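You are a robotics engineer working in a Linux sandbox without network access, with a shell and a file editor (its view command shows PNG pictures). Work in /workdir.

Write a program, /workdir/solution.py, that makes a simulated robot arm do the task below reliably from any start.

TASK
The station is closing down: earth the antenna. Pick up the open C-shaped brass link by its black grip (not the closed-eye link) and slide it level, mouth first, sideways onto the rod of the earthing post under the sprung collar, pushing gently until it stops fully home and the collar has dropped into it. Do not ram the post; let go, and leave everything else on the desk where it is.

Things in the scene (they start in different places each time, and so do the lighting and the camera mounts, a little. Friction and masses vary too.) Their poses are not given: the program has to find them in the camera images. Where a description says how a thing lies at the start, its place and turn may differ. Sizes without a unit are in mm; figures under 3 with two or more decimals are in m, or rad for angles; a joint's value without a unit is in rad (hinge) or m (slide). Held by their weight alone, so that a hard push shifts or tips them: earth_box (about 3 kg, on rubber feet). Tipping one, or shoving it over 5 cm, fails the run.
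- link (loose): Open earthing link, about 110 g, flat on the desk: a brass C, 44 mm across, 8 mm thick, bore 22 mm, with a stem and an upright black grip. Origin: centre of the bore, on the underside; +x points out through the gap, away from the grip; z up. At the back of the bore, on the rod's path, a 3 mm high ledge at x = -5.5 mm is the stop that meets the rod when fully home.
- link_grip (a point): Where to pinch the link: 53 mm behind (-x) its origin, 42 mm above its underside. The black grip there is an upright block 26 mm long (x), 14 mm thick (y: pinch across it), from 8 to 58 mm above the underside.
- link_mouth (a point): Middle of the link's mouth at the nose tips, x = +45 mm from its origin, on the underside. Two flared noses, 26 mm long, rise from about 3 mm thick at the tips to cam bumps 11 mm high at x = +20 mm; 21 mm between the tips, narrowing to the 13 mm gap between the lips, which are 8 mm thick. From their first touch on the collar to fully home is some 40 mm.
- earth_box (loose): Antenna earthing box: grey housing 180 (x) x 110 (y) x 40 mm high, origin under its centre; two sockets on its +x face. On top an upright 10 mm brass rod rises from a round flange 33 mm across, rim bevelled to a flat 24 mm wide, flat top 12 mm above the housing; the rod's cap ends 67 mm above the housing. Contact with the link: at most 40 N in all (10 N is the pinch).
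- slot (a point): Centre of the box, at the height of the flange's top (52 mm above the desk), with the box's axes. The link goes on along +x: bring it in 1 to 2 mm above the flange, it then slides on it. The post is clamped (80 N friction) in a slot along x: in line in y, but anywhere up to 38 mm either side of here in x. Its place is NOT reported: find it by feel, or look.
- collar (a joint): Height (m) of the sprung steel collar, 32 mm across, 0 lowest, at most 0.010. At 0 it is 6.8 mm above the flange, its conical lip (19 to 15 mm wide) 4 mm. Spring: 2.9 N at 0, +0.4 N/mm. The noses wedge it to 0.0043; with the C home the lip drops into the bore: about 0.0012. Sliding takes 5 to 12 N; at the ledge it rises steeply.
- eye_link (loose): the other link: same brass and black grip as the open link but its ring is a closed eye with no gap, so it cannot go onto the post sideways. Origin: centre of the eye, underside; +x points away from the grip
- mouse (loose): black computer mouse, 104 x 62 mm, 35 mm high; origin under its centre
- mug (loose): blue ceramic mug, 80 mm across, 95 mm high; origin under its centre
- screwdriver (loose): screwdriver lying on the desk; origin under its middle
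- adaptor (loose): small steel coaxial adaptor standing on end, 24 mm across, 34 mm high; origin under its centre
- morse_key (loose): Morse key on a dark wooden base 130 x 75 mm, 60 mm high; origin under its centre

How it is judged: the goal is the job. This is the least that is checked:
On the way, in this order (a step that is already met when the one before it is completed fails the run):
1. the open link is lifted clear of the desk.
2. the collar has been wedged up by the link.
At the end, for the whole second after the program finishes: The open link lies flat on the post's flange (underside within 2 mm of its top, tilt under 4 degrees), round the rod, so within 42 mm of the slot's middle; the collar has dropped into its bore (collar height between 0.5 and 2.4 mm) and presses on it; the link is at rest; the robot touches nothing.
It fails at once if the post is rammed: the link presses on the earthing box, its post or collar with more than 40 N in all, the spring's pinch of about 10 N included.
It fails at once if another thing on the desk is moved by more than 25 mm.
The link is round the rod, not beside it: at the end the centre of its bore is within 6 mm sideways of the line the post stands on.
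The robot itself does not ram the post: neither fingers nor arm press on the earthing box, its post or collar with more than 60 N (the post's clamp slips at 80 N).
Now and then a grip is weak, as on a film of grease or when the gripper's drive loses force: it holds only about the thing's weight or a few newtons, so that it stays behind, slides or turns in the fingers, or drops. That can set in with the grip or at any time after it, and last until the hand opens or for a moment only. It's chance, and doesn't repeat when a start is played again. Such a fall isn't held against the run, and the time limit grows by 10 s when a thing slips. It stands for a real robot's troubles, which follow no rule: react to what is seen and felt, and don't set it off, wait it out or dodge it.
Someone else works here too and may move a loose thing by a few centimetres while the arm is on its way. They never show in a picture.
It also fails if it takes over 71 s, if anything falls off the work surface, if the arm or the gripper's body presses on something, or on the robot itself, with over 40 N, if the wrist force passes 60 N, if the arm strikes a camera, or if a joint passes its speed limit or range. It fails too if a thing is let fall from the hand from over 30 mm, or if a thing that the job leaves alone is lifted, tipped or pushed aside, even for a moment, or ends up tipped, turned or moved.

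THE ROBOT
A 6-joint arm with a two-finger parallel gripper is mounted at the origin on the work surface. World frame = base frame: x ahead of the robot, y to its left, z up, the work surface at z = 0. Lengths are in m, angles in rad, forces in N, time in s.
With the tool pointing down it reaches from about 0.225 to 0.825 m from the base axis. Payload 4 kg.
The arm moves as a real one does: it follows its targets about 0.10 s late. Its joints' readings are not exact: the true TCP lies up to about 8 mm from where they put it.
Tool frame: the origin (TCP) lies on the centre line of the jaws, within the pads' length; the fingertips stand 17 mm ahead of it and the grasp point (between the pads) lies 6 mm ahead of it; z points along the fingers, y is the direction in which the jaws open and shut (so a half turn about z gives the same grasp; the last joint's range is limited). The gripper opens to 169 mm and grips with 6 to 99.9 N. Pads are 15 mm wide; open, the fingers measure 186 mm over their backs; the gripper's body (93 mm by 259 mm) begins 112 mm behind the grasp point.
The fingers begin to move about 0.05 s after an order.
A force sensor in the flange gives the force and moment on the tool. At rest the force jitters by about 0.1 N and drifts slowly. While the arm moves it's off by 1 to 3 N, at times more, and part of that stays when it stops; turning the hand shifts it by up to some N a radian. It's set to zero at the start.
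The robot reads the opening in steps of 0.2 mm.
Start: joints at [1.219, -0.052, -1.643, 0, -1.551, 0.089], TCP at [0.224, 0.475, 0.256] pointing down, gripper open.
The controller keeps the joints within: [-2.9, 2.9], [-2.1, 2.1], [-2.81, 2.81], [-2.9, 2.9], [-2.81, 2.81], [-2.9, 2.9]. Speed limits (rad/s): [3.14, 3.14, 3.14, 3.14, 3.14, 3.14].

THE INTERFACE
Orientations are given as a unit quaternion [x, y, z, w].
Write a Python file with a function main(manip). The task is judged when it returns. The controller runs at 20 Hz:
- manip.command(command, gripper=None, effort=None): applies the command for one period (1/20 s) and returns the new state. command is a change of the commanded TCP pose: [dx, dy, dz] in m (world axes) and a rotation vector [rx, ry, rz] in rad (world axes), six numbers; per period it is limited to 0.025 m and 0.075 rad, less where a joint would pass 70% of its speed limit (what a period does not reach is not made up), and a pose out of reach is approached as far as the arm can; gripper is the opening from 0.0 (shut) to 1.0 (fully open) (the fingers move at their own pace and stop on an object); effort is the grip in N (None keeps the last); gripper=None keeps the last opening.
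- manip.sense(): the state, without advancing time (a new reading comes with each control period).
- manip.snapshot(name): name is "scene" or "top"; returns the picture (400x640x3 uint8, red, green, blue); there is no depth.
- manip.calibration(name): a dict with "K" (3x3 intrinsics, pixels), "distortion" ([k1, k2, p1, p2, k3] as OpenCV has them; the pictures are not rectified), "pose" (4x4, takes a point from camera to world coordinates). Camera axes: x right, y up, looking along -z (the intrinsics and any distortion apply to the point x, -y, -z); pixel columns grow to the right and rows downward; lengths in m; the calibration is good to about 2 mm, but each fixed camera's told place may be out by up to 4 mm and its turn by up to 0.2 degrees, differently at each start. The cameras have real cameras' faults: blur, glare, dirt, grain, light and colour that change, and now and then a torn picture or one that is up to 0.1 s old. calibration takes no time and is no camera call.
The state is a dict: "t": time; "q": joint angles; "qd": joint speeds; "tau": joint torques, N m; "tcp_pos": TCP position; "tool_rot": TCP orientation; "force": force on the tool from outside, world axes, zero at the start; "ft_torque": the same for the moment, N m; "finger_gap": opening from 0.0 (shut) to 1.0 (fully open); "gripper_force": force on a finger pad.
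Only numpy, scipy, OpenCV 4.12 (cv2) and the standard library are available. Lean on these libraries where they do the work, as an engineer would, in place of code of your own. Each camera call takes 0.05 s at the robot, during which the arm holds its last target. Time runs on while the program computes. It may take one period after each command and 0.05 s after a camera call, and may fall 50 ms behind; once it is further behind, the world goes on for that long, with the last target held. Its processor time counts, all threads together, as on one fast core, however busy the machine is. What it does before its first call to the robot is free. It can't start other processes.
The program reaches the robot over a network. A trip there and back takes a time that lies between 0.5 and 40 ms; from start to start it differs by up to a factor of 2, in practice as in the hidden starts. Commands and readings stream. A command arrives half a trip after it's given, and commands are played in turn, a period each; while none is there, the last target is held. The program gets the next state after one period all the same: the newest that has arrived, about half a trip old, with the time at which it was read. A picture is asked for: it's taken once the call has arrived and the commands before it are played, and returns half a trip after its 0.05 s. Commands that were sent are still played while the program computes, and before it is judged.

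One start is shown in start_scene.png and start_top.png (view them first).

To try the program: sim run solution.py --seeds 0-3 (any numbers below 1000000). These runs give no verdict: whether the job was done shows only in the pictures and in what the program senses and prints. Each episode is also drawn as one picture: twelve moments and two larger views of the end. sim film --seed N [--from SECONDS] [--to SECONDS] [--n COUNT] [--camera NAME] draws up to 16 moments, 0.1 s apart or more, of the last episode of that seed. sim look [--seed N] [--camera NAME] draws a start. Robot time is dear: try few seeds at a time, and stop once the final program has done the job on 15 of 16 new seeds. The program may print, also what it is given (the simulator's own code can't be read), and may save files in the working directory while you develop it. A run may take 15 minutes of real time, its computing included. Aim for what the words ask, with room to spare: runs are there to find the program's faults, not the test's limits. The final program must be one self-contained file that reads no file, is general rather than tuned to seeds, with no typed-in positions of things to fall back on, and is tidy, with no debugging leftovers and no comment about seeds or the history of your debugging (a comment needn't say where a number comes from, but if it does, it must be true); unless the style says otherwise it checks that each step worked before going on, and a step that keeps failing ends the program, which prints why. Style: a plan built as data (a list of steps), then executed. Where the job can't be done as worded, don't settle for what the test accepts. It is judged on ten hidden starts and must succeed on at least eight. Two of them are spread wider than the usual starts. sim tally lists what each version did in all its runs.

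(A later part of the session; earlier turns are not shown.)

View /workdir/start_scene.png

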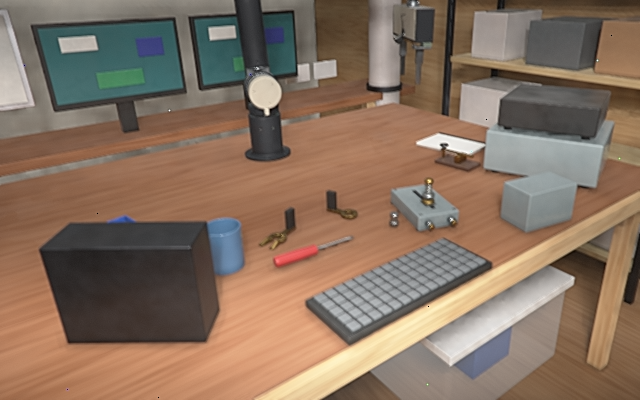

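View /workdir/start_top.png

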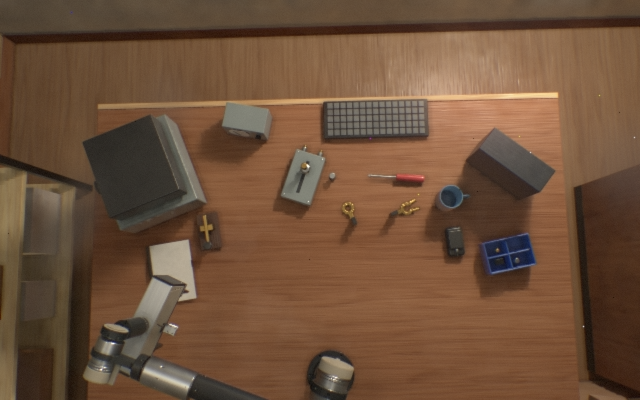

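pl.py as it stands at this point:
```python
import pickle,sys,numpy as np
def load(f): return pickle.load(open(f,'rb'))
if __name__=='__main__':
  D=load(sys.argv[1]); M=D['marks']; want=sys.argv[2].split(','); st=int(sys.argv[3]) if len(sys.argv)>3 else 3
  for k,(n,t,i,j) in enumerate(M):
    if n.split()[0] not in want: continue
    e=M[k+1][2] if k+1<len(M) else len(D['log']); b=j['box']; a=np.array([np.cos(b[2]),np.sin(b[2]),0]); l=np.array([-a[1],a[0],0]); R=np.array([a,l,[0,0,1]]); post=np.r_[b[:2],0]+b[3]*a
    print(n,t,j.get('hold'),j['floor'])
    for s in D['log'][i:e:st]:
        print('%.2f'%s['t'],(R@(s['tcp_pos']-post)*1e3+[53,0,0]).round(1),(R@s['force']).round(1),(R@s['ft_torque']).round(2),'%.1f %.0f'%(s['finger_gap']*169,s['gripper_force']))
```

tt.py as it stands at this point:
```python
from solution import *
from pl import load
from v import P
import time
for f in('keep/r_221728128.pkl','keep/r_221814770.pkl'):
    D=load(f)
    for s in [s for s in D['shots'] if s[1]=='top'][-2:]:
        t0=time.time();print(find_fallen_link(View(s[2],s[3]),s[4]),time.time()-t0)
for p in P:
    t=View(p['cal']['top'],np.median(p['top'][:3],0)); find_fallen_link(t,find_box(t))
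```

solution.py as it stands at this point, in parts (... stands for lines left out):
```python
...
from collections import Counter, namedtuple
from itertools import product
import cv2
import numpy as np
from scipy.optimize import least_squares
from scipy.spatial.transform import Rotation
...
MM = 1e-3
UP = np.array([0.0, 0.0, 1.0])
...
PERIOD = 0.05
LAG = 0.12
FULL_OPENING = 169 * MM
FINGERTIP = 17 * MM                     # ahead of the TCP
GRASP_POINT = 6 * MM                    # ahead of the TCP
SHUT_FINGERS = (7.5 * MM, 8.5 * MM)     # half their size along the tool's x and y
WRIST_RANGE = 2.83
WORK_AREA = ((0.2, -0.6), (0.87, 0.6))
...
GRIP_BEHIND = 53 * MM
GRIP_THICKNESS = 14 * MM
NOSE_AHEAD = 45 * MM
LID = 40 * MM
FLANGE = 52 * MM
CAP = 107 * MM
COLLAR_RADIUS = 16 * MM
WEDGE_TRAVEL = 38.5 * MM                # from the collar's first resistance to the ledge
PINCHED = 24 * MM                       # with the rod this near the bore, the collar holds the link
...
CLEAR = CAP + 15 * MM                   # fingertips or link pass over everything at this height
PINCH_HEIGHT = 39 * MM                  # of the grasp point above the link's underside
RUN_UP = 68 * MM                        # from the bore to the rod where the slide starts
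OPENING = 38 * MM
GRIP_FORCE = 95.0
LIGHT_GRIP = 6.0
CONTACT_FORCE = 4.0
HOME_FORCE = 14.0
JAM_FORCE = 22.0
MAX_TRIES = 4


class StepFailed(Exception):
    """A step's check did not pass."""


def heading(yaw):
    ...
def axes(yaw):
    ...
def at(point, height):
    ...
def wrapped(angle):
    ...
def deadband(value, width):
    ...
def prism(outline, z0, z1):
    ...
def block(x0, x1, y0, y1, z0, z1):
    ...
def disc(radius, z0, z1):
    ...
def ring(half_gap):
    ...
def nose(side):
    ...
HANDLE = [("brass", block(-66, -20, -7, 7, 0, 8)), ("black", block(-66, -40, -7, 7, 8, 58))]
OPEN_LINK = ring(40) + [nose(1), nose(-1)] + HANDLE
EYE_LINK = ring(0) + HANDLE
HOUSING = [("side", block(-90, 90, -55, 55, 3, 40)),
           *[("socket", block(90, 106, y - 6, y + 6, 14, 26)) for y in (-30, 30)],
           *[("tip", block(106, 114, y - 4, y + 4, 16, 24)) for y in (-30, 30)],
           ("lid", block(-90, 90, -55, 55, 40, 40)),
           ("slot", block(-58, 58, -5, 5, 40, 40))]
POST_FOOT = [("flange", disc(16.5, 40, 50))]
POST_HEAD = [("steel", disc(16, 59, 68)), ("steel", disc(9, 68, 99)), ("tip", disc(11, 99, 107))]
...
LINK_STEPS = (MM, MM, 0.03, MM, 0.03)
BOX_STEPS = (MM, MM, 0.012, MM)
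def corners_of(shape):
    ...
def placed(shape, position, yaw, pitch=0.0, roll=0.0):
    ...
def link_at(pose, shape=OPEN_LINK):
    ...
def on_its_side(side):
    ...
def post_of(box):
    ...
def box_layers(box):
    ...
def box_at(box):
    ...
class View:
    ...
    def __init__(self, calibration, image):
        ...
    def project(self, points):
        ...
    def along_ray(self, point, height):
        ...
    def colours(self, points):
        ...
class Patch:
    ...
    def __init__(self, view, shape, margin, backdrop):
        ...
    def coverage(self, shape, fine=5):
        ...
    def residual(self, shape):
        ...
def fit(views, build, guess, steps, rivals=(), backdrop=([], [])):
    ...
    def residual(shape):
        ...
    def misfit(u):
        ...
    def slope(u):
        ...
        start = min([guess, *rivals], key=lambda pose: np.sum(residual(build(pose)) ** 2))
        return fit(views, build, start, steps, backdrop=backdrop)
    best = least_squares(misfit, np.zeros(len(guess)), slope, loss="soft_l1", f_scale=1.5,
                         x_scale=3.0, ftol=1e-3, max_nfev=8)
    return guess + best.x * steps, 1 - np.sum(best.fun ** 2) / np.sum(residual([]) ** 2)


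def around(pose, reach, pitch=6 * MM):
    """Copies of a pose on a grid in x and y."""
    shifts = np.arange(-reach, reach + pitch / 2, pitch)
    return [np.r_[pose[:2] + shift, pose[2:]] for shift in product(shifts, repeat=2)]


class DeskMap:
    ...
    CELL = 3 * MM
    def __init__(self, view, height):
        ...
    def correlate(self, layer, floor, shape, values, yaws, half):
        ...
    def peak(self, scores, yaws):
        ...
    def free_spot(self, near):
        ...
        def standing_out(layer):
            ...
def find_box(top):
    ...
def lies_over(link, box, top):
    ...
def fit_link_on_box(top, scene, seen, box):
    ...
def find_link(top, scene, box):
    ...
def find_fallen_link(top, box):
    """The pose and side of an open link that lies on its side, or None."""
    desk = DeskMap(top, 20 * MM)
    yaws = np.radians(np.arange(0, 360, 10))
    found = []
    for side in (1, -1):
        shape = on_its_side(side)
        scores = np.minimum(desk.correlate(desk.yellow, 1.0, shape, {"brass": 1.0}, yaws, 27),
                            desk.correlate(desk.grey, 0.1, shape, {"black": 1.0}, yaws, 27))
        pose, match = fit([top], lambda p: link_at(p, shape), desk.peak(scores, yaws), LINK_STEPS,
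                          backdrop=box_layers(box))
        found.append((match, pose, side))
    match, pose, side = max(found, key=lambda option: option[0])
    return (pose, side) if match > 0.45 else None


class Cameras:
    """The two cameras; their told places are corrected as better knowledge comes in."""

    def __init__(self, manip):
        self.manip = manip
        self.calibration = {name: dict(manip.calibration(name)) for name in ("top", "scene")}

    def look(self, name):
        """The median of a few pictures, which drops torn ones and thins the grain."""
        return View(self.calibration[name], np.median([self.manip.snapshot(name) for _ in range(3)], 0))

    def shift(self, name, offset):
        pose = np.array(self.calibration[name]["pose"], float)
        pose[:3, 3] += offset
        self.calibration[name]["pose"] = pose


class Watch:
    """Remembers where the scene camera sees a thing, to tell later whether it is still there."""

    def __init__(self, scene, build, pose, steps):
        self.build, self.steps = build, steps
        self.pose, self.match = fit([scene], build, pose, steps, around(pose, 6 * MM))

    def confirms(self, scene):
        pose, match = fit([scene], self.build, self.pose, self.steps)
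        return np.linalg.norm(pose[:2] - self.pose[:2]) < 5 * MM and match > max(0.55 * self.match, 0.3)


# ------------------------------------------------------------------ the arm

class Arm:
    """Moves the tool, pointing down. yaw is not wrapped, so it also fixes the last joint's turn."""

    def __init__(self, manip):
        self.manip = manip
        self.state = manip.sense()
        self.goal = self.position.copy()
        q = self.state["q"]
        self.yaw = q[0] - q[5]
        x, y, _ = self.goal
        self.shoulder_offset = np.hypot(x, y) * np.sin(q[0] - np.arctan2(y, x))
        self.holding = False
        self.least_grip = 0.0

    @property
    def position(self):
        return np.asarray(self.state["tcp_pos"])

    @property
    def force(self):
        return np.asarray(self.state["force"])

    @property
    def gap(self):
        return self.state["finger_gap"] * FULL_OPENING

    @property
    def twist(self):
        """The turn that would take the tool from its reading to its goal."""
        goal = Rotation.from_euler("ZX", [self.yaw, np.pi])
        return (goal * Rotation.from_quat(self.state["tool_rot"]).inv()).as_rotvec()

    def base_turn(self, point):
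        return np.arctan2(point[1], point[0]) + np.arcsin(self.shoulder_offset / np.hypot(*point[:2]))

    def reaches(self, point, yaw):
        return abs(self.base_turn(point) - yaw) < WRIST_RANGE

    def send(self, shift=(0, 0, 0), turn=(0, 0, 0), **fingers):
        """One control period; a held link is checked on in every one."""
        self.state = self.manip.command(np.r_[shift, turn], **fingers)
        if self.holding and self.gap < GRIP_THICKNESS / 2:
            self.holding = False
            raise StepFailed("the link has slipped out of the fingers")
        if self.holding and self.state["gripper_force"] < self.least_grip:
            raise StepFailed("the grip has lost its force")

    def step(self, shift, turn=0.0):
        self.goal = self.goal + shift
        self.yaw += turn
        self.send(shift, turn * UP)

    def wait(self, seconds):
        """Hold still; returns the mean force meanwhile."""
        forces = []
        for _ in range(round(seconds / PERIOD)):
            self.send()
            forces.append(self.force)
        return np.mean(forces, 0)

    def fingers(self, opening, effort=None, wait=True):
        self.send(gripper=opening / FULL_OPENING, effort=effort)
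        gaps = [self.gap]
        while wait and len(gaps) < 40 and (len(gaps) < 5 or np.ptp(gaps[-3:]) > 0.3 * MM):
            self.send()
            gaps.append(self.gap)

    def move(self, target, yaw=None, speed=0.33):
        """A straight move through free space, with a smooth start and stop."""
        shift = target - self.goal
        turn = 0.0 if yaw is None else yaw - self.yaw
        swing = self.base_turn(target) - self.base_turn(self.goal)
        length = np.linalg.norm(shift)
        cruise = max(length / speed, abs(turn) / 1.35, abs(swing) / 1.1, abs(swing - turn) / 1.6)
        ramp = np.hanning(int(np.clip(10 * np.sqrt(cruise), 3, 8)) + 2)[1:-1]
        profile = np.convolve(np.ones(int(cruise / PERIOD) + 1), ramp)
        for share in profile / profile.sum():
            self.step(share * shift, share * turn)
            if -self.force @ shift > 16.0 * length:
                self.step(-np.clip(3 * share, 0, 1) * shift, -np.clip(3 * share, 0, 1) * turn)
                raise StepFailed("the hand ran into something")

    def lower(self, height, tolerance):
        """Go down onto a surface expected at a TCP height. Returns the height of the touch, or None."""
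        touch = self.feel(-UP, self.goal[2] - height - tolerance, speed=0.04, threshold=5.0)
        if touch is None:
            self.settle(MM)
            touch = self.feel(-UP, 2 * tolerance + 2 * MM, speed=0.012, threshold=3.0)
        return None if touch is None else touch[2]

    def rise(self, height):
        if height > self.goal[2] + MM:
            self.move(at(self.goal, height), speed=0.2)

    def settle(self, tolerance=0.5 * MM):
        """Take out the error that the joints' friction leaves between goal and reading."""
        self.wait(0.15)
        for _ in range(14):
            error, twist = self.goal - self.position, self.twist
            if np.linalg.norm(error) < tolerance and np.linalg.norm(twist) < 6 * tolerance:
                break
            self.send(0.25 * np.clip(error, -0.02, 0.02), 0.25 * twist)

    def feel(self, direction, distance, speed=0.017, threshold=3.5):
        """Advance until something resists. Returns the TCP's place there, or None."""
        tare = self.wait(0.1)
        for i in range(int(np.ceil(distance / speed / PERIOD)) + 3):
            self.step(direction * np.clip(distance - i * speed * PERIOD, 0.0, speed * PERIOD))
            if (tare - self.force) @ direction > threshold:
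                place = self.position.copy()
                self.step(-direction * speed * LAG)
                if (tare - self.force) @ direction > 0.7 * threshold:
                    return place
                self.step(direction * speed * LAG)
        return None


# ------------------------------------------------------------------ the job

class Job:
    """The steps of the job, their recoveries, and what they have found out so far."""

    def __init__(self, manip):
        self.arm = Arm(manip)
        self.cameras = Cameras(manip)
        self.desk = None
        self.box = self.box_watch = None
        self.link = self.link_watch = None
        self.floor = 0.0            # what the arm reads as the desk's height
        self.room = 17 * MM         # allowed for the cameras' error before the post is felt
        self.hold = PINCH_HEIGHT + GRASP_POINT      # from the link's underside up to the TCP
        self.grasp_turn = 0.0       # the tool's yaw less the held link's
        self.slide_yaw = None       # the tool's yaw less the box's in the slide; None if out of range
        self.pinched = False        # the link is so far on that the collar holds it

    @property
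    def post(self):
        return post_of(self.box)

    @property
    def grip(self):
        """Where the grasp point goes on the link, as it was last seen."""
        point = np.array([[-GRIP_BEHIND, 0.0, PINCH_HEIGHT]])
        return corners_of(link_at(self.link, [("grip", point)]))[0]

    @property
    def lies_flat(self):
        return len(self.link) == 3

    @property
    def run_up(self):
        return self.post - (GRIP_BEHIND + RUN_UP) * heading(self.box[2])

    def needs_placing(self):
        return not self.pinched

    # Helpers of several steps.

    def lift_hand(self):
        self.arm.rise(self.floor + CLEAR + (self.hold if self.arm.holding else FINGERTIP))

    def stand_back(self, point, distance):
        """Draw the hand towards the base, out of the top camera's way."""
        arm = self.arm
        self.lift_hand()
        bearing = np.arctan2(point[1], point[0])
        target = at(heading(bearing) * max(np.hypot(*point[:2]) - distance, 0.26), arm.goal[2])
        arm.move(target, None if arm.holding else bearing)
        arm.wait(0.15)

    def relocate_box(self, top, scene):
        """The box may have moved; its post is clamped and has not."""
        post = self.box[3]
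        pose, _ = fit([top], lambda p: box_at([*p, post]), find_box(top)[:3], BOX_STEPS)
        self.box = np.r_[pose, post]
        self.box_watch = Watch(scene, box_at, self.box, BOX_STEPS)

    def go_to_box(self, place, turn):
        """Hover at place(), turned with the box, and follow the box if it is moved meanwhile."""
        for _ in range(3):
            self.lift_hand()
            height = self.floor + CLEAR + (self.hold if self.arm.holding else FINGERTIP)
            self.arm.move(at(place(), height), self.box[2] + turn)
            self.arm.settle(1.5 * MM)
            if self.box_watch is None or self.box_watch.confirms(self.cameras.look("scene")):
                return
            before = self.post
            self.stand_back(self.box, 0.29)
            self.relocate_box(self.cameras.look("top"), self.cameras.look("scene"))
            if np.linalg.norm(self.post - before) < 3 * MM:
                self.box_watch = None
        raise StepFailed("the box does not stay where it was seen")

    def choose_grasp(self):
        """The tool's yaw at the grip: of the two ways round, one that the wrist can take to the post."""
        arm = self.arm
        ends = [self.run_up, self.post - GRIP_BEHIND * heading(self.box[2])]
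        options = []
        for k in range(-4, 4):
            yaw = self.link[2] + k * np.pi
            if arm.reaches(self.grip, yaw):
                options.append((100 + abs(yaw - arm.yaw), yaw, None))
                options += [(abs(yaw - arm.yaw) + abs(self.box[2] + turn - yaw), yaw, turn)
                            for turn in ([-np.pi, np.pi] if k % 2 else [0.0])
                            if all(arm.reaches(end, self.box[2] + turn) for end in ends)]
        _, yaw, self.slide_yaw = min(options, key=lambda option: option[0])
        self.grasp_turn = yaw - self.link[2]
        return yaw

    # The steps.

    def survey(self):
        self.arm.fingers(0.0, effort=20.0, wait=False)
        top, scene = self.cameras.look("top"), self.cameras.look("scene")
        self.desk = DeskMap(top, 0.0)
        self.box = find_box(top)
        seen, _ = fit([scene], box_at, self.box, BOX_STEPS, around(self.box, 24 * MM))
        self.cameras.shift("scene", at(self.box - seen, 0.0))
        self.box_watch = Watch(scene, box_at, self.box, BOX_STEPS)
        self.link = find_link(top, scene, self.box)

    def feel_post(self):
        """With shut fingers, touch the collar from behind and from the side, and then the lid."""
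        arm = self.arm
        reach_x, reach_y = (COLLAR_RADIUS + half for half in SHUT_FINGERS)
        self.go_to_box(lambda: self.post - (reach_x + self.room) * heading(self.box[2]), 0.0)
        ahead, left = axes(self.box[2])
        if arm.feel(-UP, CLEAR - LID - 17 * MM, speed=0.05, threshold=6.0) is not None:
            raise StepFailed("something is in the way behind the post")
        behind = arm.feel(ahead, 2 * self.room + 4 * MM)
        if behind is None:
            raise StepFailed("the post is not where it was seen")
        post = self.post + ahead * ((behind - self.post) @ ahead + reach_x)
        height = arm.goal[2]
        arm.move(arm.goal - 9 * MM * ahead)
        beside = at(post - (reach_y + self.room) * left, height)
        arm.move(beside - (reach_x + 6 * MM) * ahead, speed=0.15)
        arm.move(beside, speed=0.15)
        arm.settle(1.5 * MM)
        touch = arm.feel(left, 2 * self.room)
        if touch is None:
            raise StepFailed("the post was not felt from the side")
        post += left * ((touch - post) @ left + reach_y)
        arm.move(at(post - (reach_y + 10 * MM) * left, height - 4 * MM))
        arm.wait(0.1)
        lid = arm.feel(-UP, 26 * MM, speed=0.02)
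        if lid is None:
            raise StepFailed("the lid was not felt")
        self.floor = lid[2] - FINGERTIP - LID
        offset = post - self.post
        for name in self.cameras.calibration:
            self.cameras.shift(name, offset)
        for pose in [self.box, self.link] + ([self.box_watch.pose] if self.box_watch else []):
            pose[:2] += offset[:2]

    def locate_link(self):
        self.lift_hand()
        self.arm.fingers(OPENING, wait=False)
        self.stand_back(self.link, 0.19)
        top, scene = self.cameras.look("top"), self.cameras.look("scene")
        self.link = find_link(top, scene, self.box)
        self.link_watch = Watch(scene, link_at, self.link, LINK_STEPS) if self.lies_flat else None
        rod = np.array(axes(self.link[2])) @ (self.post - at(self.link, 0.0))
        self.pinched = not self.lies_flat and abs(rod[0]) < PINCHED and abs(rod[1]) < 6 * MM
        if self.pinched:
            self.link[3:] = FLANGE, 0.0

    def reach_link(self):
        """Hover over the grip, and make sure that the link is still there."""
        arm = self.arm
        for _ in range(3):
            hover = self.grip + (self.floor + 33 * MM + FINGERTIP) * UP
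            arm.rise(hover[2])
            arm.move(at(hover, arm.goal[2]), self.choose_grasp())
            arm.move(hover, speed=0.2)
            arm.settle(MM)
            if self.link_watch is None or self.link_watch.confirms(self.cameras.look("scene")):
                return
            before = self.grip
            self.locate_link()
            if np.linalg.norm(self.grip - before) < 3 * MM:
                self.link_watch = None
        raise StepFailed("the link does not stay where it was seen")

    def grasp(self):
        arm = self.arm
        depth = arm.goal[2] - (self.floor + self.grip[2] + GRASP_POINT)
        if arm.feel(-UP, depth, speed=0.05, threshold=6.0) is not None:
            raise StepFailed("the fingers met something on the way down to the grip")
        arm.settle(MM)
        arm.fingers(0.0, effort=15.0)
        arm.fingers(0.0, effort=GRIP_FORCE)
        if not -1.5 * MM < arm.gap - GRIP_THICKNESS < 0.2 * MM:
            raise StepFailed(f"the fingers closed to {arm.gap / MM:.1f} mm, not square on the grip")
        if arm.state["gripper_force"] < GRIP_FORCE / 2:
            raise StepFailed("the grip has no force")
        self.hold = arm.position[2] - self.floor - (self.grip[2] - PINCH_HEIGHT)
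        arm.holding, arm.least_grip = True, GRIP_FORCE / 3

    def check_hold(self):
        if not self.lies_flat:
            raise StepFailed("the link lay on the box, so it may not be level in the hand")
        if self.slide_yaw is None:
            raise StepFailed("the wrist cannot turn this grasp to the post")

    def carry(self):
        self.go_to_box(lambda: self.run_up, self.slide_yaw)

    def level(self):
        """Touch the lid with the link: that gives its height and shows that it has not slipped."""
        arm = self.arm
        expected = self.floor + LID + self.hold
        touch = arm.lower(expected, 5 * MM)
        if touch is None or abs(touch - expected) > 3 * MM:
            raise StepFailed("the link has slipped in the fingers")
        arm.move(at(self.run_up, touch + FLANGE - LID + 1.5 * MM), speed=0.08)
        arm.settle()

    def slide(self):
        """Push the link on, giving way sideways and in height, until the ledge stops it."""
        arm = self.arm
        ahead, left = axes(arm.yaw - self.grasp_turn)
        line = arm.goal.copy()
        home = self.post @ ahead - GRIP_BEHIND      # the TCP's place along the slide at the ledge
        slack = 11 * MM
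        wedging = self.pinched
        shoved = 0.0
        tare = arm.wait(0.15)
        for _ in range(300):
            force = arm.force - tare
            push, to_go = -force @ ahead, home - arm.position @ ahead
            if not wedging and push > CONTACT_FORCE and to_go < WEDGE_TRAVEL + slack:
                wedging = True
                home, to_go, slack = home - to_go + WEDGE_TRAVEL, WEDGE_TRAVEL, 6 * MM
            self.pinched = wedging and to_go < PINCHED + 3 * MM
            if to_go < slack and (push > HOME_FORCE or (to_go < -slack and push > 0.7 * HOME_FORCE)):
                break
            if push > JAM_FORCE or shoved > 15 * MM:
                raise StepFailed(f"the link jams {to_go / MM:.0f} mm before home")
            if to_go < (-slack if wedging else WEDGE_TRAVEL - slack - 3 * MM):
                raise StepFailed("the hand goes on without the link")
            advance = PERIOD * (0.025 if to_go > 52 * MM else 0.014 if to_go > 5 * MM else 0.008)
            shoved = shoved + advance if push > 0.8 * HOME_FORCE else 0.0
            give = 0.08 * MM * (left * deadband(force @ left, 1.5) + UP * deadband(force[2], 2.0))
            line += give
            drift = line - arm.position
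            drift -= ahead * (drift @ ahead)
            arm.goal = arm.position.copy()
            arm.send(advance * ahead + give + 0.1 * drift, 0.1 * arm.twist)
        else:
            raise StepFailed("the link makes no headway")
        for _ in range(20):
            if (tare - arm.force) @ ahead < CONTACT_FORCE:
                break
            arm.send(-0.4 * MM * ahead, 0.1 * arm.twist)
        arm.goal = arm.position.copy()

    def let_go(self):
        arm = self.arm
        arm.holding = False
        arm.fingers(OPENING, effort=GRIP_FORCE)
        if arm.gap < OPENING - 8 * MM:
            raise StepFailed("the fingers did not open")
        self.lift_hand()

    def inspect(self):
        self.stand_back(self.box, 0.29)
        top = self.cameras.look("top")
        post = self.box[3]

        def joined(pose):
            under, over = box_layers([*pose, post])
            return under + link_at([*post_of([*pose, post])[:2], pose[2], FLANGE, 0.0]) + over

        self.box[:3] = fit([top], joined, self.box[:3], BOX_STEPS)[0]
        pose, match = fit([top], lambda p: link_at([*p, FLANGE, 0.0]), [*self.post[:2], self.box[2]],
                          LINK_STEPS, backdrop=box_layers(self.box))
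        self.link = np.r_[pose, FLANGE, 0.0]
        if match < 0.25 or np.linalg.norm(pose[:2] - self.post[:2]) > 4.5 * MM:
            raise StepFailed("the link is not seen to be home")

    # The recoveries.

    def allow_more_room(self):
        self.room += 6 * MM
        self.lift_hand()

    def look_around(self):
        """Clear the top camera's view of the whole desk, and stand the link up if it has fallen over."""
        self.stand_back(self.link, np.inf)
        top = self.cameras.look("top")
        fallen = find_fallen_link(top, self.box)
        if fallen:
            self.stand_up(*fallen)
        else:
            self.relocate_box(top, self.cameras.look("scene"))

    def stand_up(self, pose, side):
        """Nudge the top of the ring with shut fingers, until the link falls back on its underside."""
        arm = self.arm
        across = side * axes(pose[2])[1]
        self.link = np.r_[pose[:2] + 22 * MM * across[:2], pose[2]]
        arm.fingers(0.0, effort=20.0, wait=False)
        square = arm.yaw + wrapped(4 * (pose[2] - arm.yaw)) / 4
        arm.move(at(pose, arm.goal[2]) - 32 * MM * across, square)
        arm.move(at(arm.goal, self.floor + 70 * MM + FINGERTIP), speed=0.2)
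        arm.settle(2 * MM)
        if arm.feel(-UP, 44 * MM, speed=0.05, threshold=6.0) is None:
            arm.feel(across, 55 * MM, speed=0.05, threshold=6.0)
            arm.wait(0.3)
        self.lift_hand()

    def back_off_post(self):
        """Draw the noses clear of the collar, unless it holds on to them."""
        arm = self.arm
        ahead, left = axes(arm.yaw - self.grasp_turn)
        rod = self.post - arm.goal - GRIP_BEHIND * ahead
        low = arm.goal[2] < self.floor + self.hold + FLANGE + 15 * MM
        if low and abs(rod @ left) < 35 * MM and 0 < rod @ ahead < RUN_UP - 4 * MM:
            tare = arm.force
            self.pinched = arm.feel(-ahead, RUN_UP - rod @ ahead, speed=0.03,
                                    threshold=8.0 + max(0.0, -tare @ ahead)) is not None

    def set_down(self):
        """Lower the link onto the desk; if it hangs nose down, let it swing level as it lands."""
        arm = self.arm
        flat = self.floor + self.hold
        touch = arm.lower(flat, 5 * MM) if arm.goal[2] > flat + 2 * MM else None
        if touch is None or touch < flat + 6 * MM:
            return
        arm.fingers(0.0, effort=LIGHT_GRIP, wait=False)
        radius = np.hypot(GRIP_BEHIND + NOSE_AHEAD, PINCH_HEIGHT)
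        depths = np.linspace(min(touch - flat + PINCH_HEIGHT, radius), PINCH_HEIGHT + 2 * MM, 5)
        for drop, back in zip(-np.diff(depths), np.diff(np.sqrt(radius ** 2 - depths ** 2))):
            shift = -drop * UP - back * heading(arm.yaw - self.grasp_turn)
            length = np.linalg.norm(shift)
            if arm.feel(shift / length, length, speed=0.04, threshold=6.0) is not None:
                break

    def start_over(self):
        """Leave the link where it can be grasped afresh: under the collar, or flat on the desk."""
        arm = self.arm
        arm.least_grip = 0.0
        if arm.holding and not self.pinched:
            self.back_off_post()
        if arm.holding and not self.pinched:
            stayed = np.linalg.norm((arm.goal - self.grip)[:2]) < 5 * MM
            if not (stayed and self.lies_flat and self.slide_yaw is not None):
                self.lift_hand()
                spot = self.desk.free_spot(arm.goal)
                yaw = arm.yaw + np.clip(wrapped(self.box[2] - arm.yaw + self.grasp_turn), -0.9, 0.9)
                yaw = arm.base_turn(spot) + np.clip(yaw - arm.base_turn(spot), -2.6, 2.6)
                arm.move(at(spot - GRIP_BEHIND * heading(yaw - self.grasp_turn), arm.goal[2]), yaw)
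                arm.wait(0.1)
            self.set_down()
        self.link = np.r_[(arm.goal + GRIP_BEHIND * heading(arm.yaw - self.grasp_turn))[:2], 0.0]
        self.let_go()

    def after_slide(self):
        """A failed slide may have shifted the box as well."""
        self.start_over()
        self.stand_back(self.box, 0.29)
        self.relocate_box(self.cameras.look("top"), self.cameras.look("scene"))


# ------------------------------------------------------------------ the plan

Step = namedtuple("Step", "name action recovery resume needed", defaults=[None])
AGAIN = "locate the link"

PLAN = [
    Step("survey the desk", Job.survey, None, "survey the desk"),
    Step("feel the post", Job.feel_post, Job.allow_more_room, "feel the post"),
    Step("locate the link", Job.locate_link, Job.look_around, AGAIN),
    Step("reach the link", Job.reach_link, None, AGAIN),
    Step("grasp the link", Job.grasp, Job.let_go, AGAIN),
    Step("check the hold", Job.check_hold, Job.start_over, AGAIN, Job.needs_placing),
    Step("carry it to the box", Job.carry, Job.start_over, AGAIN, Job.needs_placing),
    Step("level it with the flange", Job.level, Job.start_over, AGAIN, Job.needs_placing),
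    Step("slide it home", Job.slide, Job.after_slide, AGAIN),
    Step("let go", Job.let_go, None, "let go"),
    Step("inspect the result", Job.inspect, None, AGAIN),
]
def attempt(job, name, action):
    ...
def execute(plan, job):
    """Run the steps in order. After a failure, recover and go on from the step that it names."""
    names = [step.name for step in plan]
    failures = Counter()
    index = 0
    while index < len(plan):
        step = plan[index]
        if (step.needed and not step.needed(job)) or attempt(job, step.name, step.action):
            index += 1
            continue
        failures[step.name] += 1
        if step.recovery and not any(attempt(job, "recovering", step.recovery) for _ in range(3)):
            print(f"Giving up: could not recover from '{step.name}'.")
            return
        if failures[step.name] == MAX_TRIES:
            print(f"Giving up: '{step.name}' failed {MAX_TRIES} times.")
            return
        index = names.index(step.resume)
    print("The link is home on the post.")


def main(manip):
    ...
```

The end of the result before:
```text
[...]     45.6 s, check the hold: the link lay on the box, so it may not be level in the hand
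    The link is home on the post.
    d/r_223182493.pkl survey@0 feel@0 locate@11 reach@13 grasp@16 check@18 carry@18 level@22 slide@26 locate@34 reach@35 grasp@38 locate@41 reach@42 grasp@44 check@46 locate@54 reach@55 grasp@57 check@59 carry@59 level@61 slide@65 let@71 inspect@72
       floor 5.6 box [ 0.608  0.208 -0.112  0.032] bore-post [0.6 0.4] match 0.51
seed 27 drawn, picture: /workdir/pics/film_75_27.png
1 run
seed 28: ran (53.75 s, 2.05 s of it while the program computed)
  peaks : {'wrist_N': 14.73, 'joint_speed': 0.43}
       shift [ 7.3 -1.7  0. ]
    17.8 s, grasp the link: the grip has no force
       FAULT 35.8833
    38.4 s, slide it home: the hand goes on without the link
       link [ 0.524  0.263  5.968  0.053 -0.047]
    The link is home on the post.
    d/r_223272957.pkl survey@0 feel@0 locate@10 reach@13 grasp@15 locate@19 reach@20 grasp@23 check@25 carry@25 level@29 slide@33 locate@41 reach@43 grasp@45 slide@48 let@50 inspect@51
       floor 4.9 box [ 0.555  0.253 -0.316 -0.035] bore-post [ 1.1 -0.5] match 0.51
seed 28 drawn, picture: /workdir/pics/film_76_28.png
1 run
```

```bash
cd /workdir; python3 - <<'E'
from pl import *
import glob,cv2
for f,a,b in(('d/r_223272957.pkl',16.7,18.2),('d/r_223182493.pkl',38.8,40.2),('d/r_223028951.pkl',16.6,18.4)):
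    print(f,' '.join('%.1f/%.0f'%(s['finger_gap']*169,s['gripper_force']) for s in load(f)['log'] if a<s['t']<b))
for f in sorted(glob.glob('d/r_*')+glob.glob('old/r_*')+glob.glob('keep/r_*')):
    D=load(f); g=[(s['t'],s['gripper_force']) for s in D['log'] if 12<s['finger_gap']*169<14.1]
    print(f,sum(x[1]<12 for x in g),len(g),end=' | ')
E
python3 pl.py d/r_223028951.pkl level 5 | head -45; sim film --seed 24 --from 25 --to 29.5 --n 12
```

View /workdir/pics/film_75_27.png

```text
d/r_223272957.pkl 38.1/0 38.1/0 38.1/0 38.1/0 38.1/0 38.1/0 38.1/0 38.1/0 38.1/0 38.1/0 38.1/0 38.1/0 36.1/0 27.9/0 16.7/0 13.9/15 13.9/15 13.9/15 13.4/95 13.9/17 13.9/3 13.9/2 13.9/2 13.9/2 15.7/0 24.1/0 32.9/0 36.3/0 37.3/0 37.8/0
d/r_223182493.pkl 38.1/0 38.1/0 38.1/0 38.1/0 38.1/0 38.1/0 38.1/0 38.1/0 38.1/0 38.1/0 38.1/0 36.1/0 27.9/0 16.7/0 13.9/15 13.9/15 13.9/15 13.4/71 13.9/13 13.9/5 13.9/4 13.9/4 13.9/4 15.7/0 24.1/0 32.9/0 36.3/0 37.3/0
d/r_223028951.pkl 38.1/0 38.1/0 38.1/0 38.1/0 38.1/0 38.1/0 38.1/0 38.1/0 38.1/0 38.1/0 38.1/0 38.1/0 38.1/0 38.1/0 38.1/0 38.1/0 38.1/0 38.1/0 36.1/0 27.9/0 16.7/0 13.9/15 13.9/15 13.9/15 13.4/95 13.4/95 13.4/95 13.4/95 13.4/95 13.4/95 13.4/95 13.4/95 13.4/95 13.4/95 13.4/95 13.4/95
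d/r_222465675.pkl 1 305 | d/r_222573693.pkl 3 293 | d/r_222652451.pkl 1 260 | d/r_222767577.pkl 4 451 | d/r_222917173.pkl 1 608 | d/r_223028951.pkl 28 467 | d/r_223182493.pkl 252 658 | d/r_223272957.pkl 54 338 | keep/r_221728128.pkl 1 38 | keep/r_221814770.pkl 3 34 | keep/r_221959753.pkl 1 484 | keep/r_222067002.pkl 1 269 | old/r_220962495.pkl 1 306 | old/r_220974208.pkl 1 307 | old/r_221077883.pkl 0 296 | old/r_221078020.pkl 0 318 | old/r_221078482.pkl 0 291 | old/r_221078561.pkl 0 320 | old/r_221146928.pkl 0 243 | old/r_221150531.pkl 1 265 | old/r_221160126.pkl 1 267 | old/r_221262675.pkl 1 351 | old/r_221625609.pkl 1 266 | old/r_221627043.pkl 1 258 | old/r_221635399.pkl 1 276 | old/r_221637054.pkl 0 296 | level it with the flange 20.6167 0.044759187664390486 0.005615716835137834
20.89 [-68.2   0.5 172.3] [ 0.9  1.4 -2. ] [-0.    0.   -0.04] 13.4 95
21.14 [-66.5   0.4 170.8] [ 1.   1.8 -1.1] [-0.02  0.01 -0.06] 13.4 95
21.39 [-67.1   0.  159.5] [ 0.6  1.5 -2.2] [-0.01  0.02 -0.05] 13.4 95
21.64 [-6.760e+01 -1.000e-01  1.489e+02] [ 0.4  1.2 -1.5] [-0.01  0.04 -0.04] 13.4 95
21.89 [-67.8  -0.2 138.8] [ 0.9  2.  -1.2] [-0.01  0.01 -0.07] 13.4 95
22.14 [-67.8  -0.2 128.8] [ 1.   2.6 -0.9] [-0.    0.04 -0.09] 13.4 95
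22.39 [-67.8  -0.2 118.8] [ 0.7  2.2 -1.4] [-0.    0.03 -0.06] 13.4 95
22.64 [-67.8  -0.2 108.8] [ 0.5  2.5 -1.8] [-0.    0.02 -0.06] 13.4 95
22.89 [-68.7  -0.1 100. ] [-4.7  1.1 10.6] [-0.09  0.53 -0.08] 13.4 95
23.14 [-69.9  -0.4 105.8] [ 2.   2.1 -2.9] [ 0.    0.05 -0.06] 13.4 95
23.39 [-68.3  -0.4 149. ] [-0.5  1.3 -1.6] [-0.    0.02 -0.07] 13.4 95
23.64 [-68.3  -0.4 171.4] [ 0.6  1.1 -2.1] [-0.01  0.08 -0.05] 13.4 95
23.89 [-104.9   13.8  173.3] [ 2.9  2.4 -1.1] [-0.04 -0.06 -0.06] 13.4 95
24.14 [-175.    42.1  173.9] [-0.1  1.1 -4.6] [-0.    0.03 -0.05] 13.4 95
24.39 [-221.4   60.8  173.9] [-0.8  1.9 -1.5] [ 0.06  0.18 -0.06] 13.4 95
24.64 [-223.6   61.5  172.4] [ 1.6  2.  -0.3] [-0.    0.03 -0.07] 13.4 95
24.89 [-223.2   61.7  163.2] [ 0.5  1.9 -1.2] [-0.    0.05 -0.05] 13.4 95
25.14 [-223.5   61.5  152.8] [ 0.4  1.8 -0.8] [-0.    0.04 -0.06] 13.4 95
25.39 [-223.5   61.5  142.8] [ 1.2  1.3 -2.7] [-0.    0.03 -0.03] 13.4 95
25.64 [-223.5   61.5  132.8] [-0.2  1.9 -1.1] [-0.    0.03 -0.05] 13.4 95
25.89 [-223.5   61.5  122.8] [1.3 1.1 0.2] [-0.    0.05 -0.04] 13.4 95
26.14 [-223.5   61.5  112.8] [ 0.3  1.5 -0.2] [ 0.    0.05 -0.06] 13.4 95
26.39 [-223.5   61.5  102.8] [ 1.3  1.5 -2.9] [-0.01  0.01 -0.06] 13.4 95
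26.64 [-223.5   61.5   92.8] [ 0.1  2.4 -1.3] [-0.01  0.02 -0.04] 13.4 95
26.89 [-223.5   61.5   82.8] [ 0.6  1.3 -0.8] [-0.    0.03 -0.05] 13.4 95
27.14 [-223.5   61.5   72.8] [ 0.5  1.8 -1.6] [-0.    0.02 -0.04] 13.4 95
27.39 [-223.5   61.5   62.8] [ 0.6  2.2 -0.9] [-0.    0.01 -0.06] 13.4 95
27.64 [-223.7   61.2   57.9] [ 0.6  1.2 -1.1] [-0.04  0.02 -0.04] 13.9 6
27.89 [-224.1   61.    58.1] [ 0.1  1.4 -0.9] [-0.01  0.04 -0.05] 13.9 6
28.14 [-224.8   61.2   57.3] [ 0.6  1.6 -0.8] [-0.   -0.11 -0.06] 13.9 6
28.39 [-225.2   61.3   56.5] [0.2 2.  0.5] [-0.    0.02 -0.06] 13.9 6
28.64 [-226.1   61.2   54.9] [0.5 2.  0.2] [-0.05  0.   -0.09] 13.9 6
28.89 [-227.1   61.2   53.1] [ 1.2  2.4 -0.2] [ 0.    0.   -0.06] 15.2 0
29.14 [-226.2   61.8   53.1] [ 1.5  2.  -0.2] [ 0.   -0.02 -0.07] 37.8 0
29.39 [-226.2   61.8   53.3] [ 2.2  2.5 -0.8] [ 0.03 -0.09 -0.07] 38.1 0
29.64 [-227.6   61.    80.6] [ 2.7  1.3 -1.5] [ 0.07 -0.17 -0.04] 38.1 0
29.89 [-226.9   61.4  126. ] [ 1.7  2.1 -0.2] [-0.01 -0.03 -0.06] 38.1 0
level it with the flange 36.8667 0.04467583573551039 0.005615716835137834
37.20 [-6.800e+01 -1.000e-01  1.722e+02] [ 0.6  1.3 -2.3] [-0.02  0.   -0.05] 13.4 95
37.45 [-6.720e+01  1.000e-01  1.706e+02] [ 1.1  0.4 -0.7] [-0.01  0.02 -0.03] 13.4 95
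37.70 [-67.3   0.3 159.3] [ 0.5  2.  -1.5] [-0.01  0.05 -0.07] 13.4 95
37.95 [-6.780e+01  1.000e-01  1.487e+02] [ 1.   1.5 -0.5] [-0.01  0.03 -0.05] 13.4 95
38.20 [-6.790e+01  1.000e-01  1.386e+02] [ 0.   1.  -1.2] [-0.01  0.03 -0.06] 13.4 95
38.45 [-6.800e+01  1.000e-01  1.286e+02] [ 0.1  1.7 -1. ] [-0.01  0.04 -0.05] 13.4 95
picture: /workdir/pics/part_2_24.png
```

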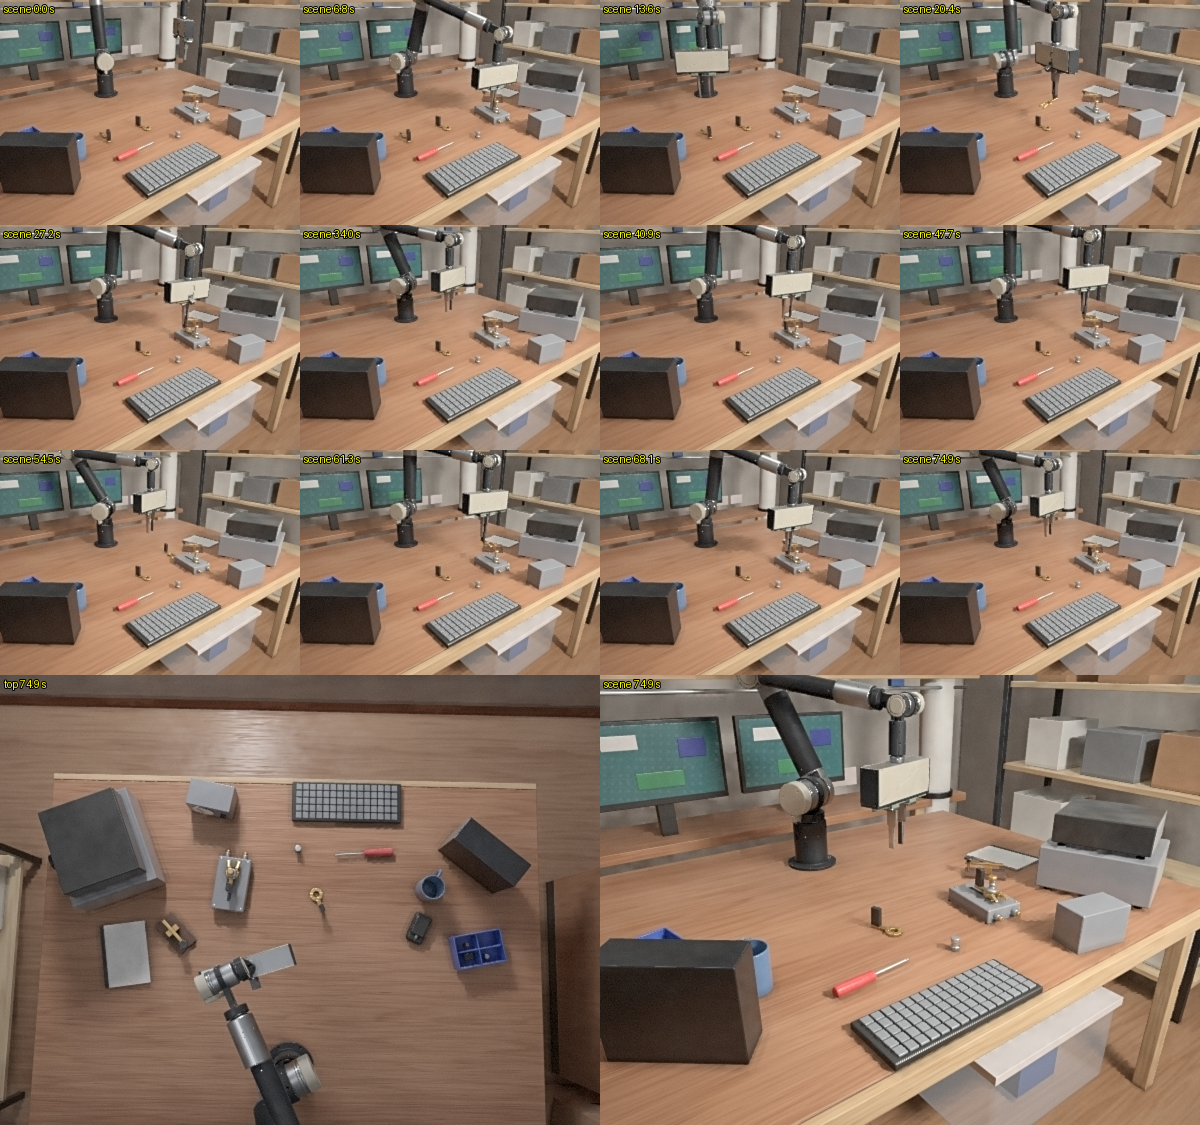

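```bash
cd /workdir; python3 - <<'E'
from pl import *
import glob
A=[];T=[]
for f in sorted(glob.glob('d/r_*')+glob.glob('old/r_*')+glob.glob('keep/r_*')):
    D=load(f); M=D['marks']
    for k,(n,t,i,j) in enumerate(M[:-1]):
        if n[:5]!='slide' or k>9: continue
        b=j['box']; a=np.array([np.cos(b[2]),np.sin(b[2]),0]); l=np.array([-a[1],a[0],0])
        S=D['log'][i:i+28]; F=np.array([s['force'] for s in S]); Q=np.array([s['ft_torque'] for s in S])
        A.append((F[3:]-F[1:3].mean(0))@np.array([a,l,[0,0,1]]).T); T.append((Q[3:]-Q[1:3].mean(0))@l)
A=np.array(A); print(A.shape,A.std((0,1)),np.abs(A).max((0,1)),np.abs(A[:,1:]+A[:,:-1]).max((0,1))/2,np.abs(T).max())
E
```

```text
(18, 25, 3) [0.64437116 0.59188199 0.63763999] [1.85290175 2.00926782 1.77642025] [1.68081279 1.79102213 1.68365686] 0.16215598078516094
```

```bash
cd /workdir; cat > tt.py <<'E'
from solution import *
from pl import load
import glob
ims=[]
for f in sorted(glob.glob('old/r_22[01][019]*')):
    D=load(f); S=D['shots']; b=D['marks'][-1][3]['box']
    if D['marks'][-1][0][:3]!='ins': continue
    t=View(S[-2][2],S[-2][3]); s=View(S[-1][2],S[-1][3])
    p,m=fit([t,s],link_at,[*post_of(b)[:2],b[2],FLANGE,0],LINK_STEPS,backdrop=box_layers(b))
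    print(((p[:2]-post_of(b)[:2])*1e3).round(1),'z %.1f pitch %.1f'%(p[3]*1e3,np.degrees(p[4])),round(m,2))
    c=s.project(at(post_of(b),.06)).astype(int); ims.append(cv2.resize(S[-1][3][c[1]-25:c[1]+25,c[0]-32:c[0]+32,::-1],None,fx=9,fy=9,interpolation=cv2.INTER_CUBIC))
cv2.imwrite('pics/z.png',np.vstack([np.hstack(ims[i*3:i*3+3]) for i in range(3)]))
E
python3 tt.py
cat solution.py wrap.py > x.py; cat >> x.py <<'E'
_c=PLAN[6].action; _n=[]
def _cc(j):
    if not _n:
        _n.append(1)
        for p in (j.box,j.box_watch.pose): p[:2]+=(.012,-.018)
    _c(j)
PLAN[6]=PLAN[6]._replace(action=_cc)
E
sim run x.py --seeds 29
```

View /workdir/pics/z.png

```text
[ 1.6 -0.5] z 52.4 pitch -1.1 0.52
[ 2.8 -1.9] z 52.4 pitch -2.0 0.5
[ 1.8 -0.5] z 53.0 pitch -1.9 0.51
[1.5 0.8] z 52.4 pitch -1.6 0.36
[ 0.7 -0. ] z 52.4 pitch -1.8 0.55
[2.7 0.5] z 53.3 pitch -0.8 0.42
[ 1.8 -0.2] z 52.4 pitch -2.2 0.59
[ 1.  -0.9] z 53.9 pitch -1.0 0.42
[1.6 0.6] z 52.2 pitch -0.5 0.47
seed 29: ran (39.08 s, 1.6 s of it while the program computed)
  peaks (forces smoothed over 0.04 s; joint_speed as a share of its limit): {'wrist_N': 14.78, 'joint_speed': 0.45}
  printed:
       shift [5.5 1.9 0. ]
       watch no 0.57
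    The link is home on the post.
    d/r_223408089.pkl survey@0 feel@0 locate@11 reach@13 grasp@16 check@18 carry@18 level@24 slide@29 let@35 inspect@36
       floor 5.1 box [ 0.563  0.269 -0.156 -0.028] bore-post [ 1.8 -0.8] match 0.46
seed 29 drawn, picture: /workdir/pics/film_77_29.png
1 run
```

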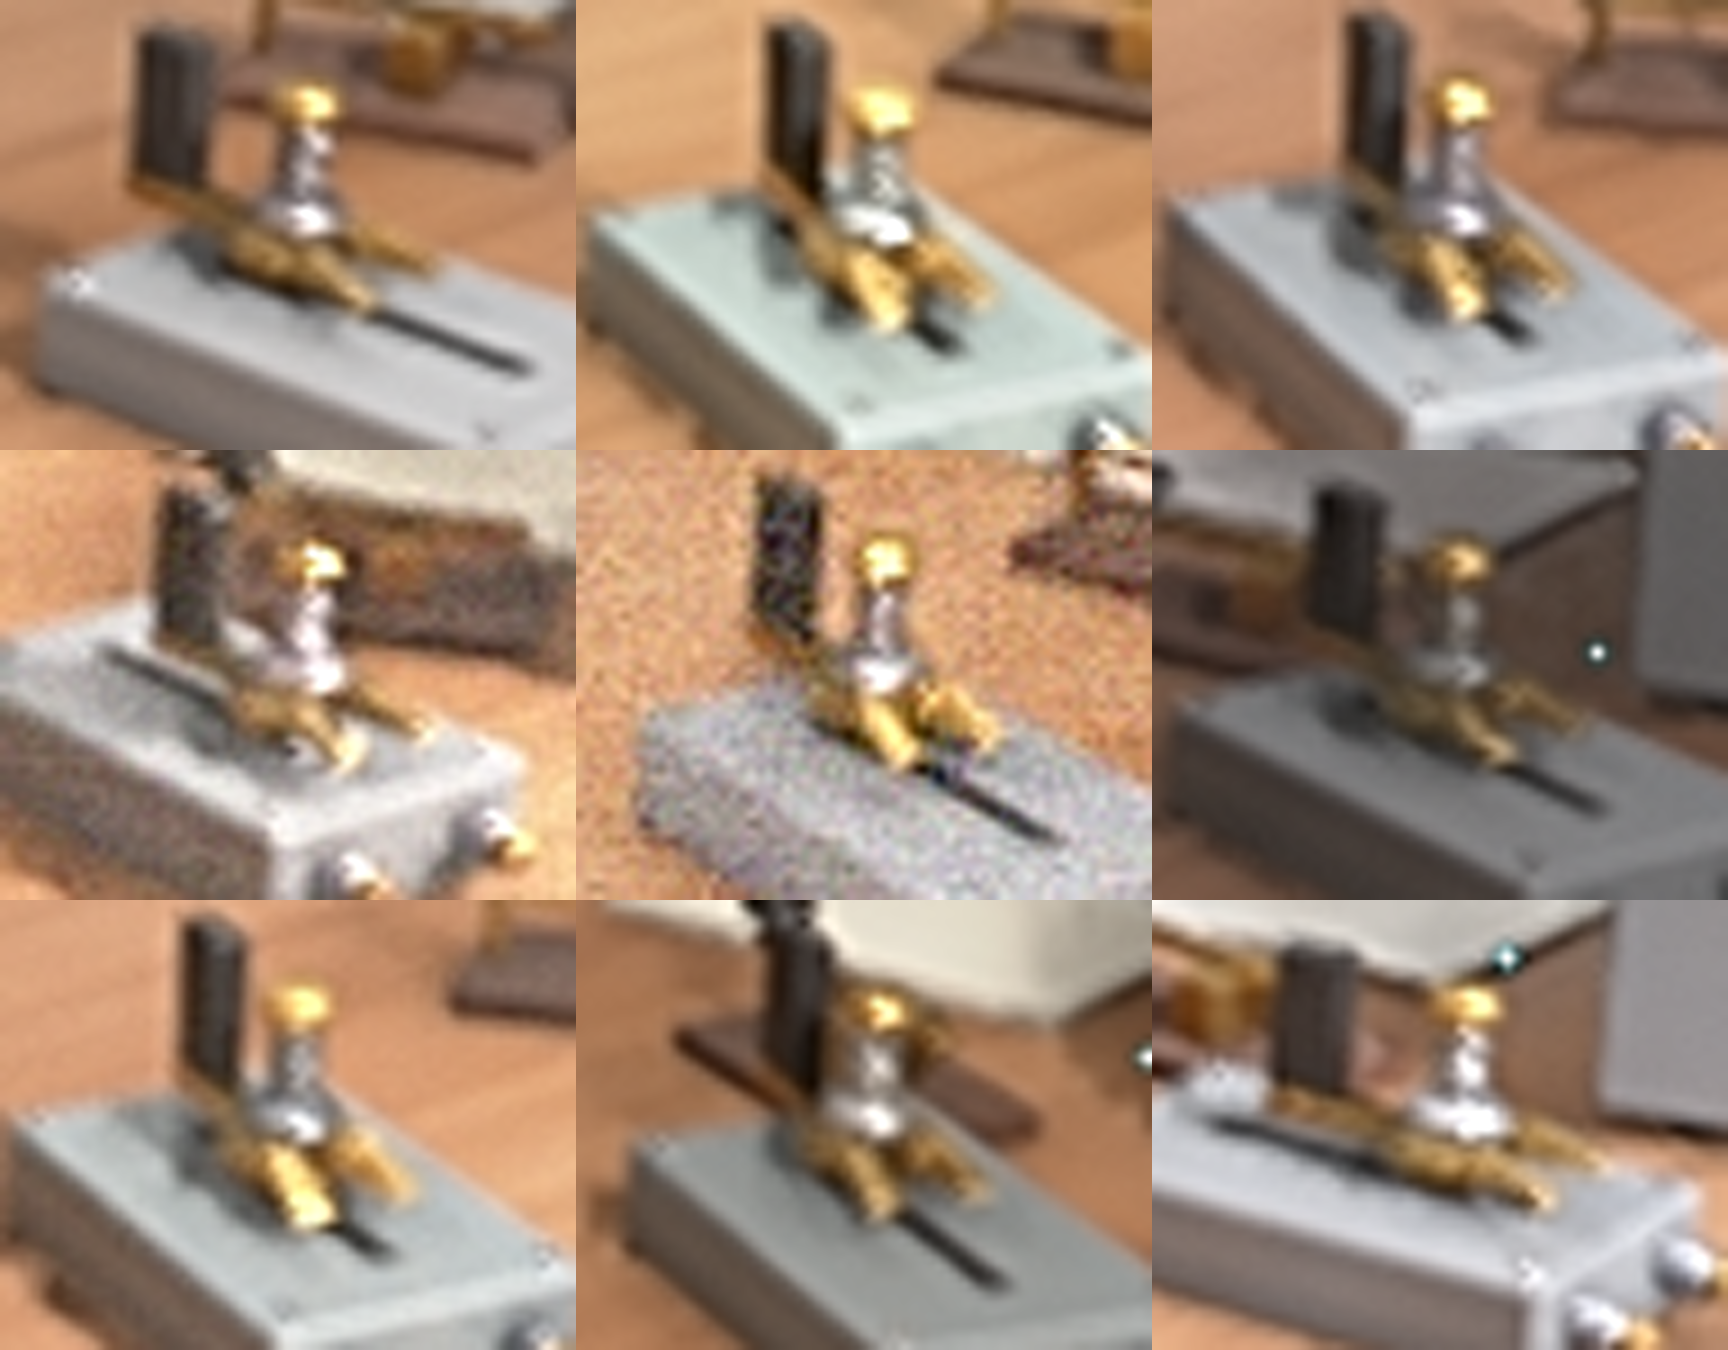

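```bash
cd /workdir; python3 - <<'E'
s=open('solution.py').read()
def rep(a,b):
    global s
    assert s.count(a)==1,a
    s=s.replace(a,b)
rep("MAX_TRIES = 4\n","")
rep('''def around(pose, reach, pitch=6 * MM):''','''def around(pose, reach, spacing=6 * MM):''')
rep("reach + pitch / 2, pitch)","reach + spacing / 2, spacing)")
rep('''            tare = arm.force
            self.pinched = arm.feel(-ahead, RUN_UP - rod @ ahead, speed=0.03,
                                    threshold=8.0 + max(0.0, -tare @ ahead)) is not None''','''            push = max(0.0, -arm.force @ ahead)     # this must fade before a pull builds up
            self.pinched = arm.feel(-ahead, RUN_UP - rod @ ahead, speed=0.03, threshold=push + 8.0) is not None''')
rep('''Step = namedtuple("Step", "name action recovery resume needed", defaults=[None])''','''# If the action fails, the recovery is run and the plan resumes at the named step.
# A step with a condition is skipped unless that holds.
Step = namedtuple("Step", "name action recovery resume condition tries", defaults=[None, 4])''')
rep("(step.needed and not step.needed(job))","(step.condition and not step.condition(job))")
rep("Job.inspect, None, AGAIN)","Job.inspect, None, AGAIN, tries=2)")
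rep("== MAX_TRIES:","== step.tries:"); rep("{MAX_TRIES}","{step.tries}")
rep('''    def inspect(self):
''','''    def inspect(self):
        """See from above that the bore is on the rod."""
''')
rep('''    def survey(self):
''','''    def survey(self):
        """Find the box and the link, and make the scene camera agree with the top one."""
''')
rep('''            if not wedging and push''','''            # The collar's first resistance tells where home is better than the cameras can.
            if not wedging and push''')
rep('''        for _ in range(20):
            if (tare''','''        for _ in range(20):     # ease off before the fingers open
            if (tare''')
open('solution.py','w').write(s)
E
python3 -m pyflakes solution.py 2>&1 | head; sim run solution.py --seeds 1000-1007 | sed 's/(forces smoothed.*limit)//'
```

```text
seed 1000: ran (36.69 s, 0.68 s of it while the program computed)
  peaks : {'wrist_N': 15.36, 'joint_speed': 0.53}; upsets: ['link was moved 30 mm at 2.6 s']
  printed:
    The link is home on the post.
seed 1001: ran (35.08 s, 0.64 s of it while the program computed)
  peaks : {'wrist_N': 15.05, 'joint_speed': 0.53}; upsets: ['link was moved 31 mm at 7.1 s']
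  printed:
    The link is home on the post.
seed 1002: ran (33.57 s, 0.57 s of it while the program computed)
  peaks : {'wrist_N': 13.78, 'joint_speed': 0.47}
  printed:
    The link is home on the post.
seed 1003: ran (33.17 s, 0.77 s of it while the program computed)
  peaks : {'wrist_N': 17.13, 'joint_speed': 0.35}; upsets: ['link was moved 34 mm at 2.7 s']
  printed:
    The link is home on the post.
seed 1004: ran (34.68 s, 0.62 s of it while the program computed)
  peaks : {'wrist_N': 14.5, 'joint_speed': 0.41}; upsets: ['link was moved 32 mm at 13.3 s']
  printed:
    The link is home on the post.
seed 1005: ran (46.68 s, 0.8 s of it while the program computed)
  peaks : {'wrist_N': 15.18, 'joint_speed': 0.43}
  printed:
    19.6 s, grasp the link: the grip has no force
    The link is home on the post.
seed 1006: ran (34.34 s, 0.68 s of it while the program computed)
  peaks : {'wrist_N': 14.9, 'joint_speed': 0.3}; upsets: ['link was moved 27 mm at 12.6 s']
  printed:
    The link is home on the post.
seed 1007: ran (35.08 s, 0.7 s of it while the program computed)
  peaks : {'wrist_N': 15.24, 'joint_speed': 0.46}; upsets: ['link was moved 19 mm at 7.6 s']
  printed:
    The link is home on the post.
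seed 1000 drawn, picture: /workdir/pics/film_85_1000.png
seed 1001 drawn, picture: /workdir/pics/film_85_1001.png
seed 1002 drawn, picture: /workdir/pics/film_85_1002.png
seed 1003 drawn, picture: /workdir/pics/film_85_1003.png
seed 1004 drawn, picture: /workdir/pics/film_85_1004.png
seed 1005 drawn, picture: /workdir/pics/film_85_1005.png
seed 1006 drawn, picture: /workdir/pics/film_85_1006.png
seed 1007 drawn, picture: /workdir/pics/film_85_1007.png
8 run
```

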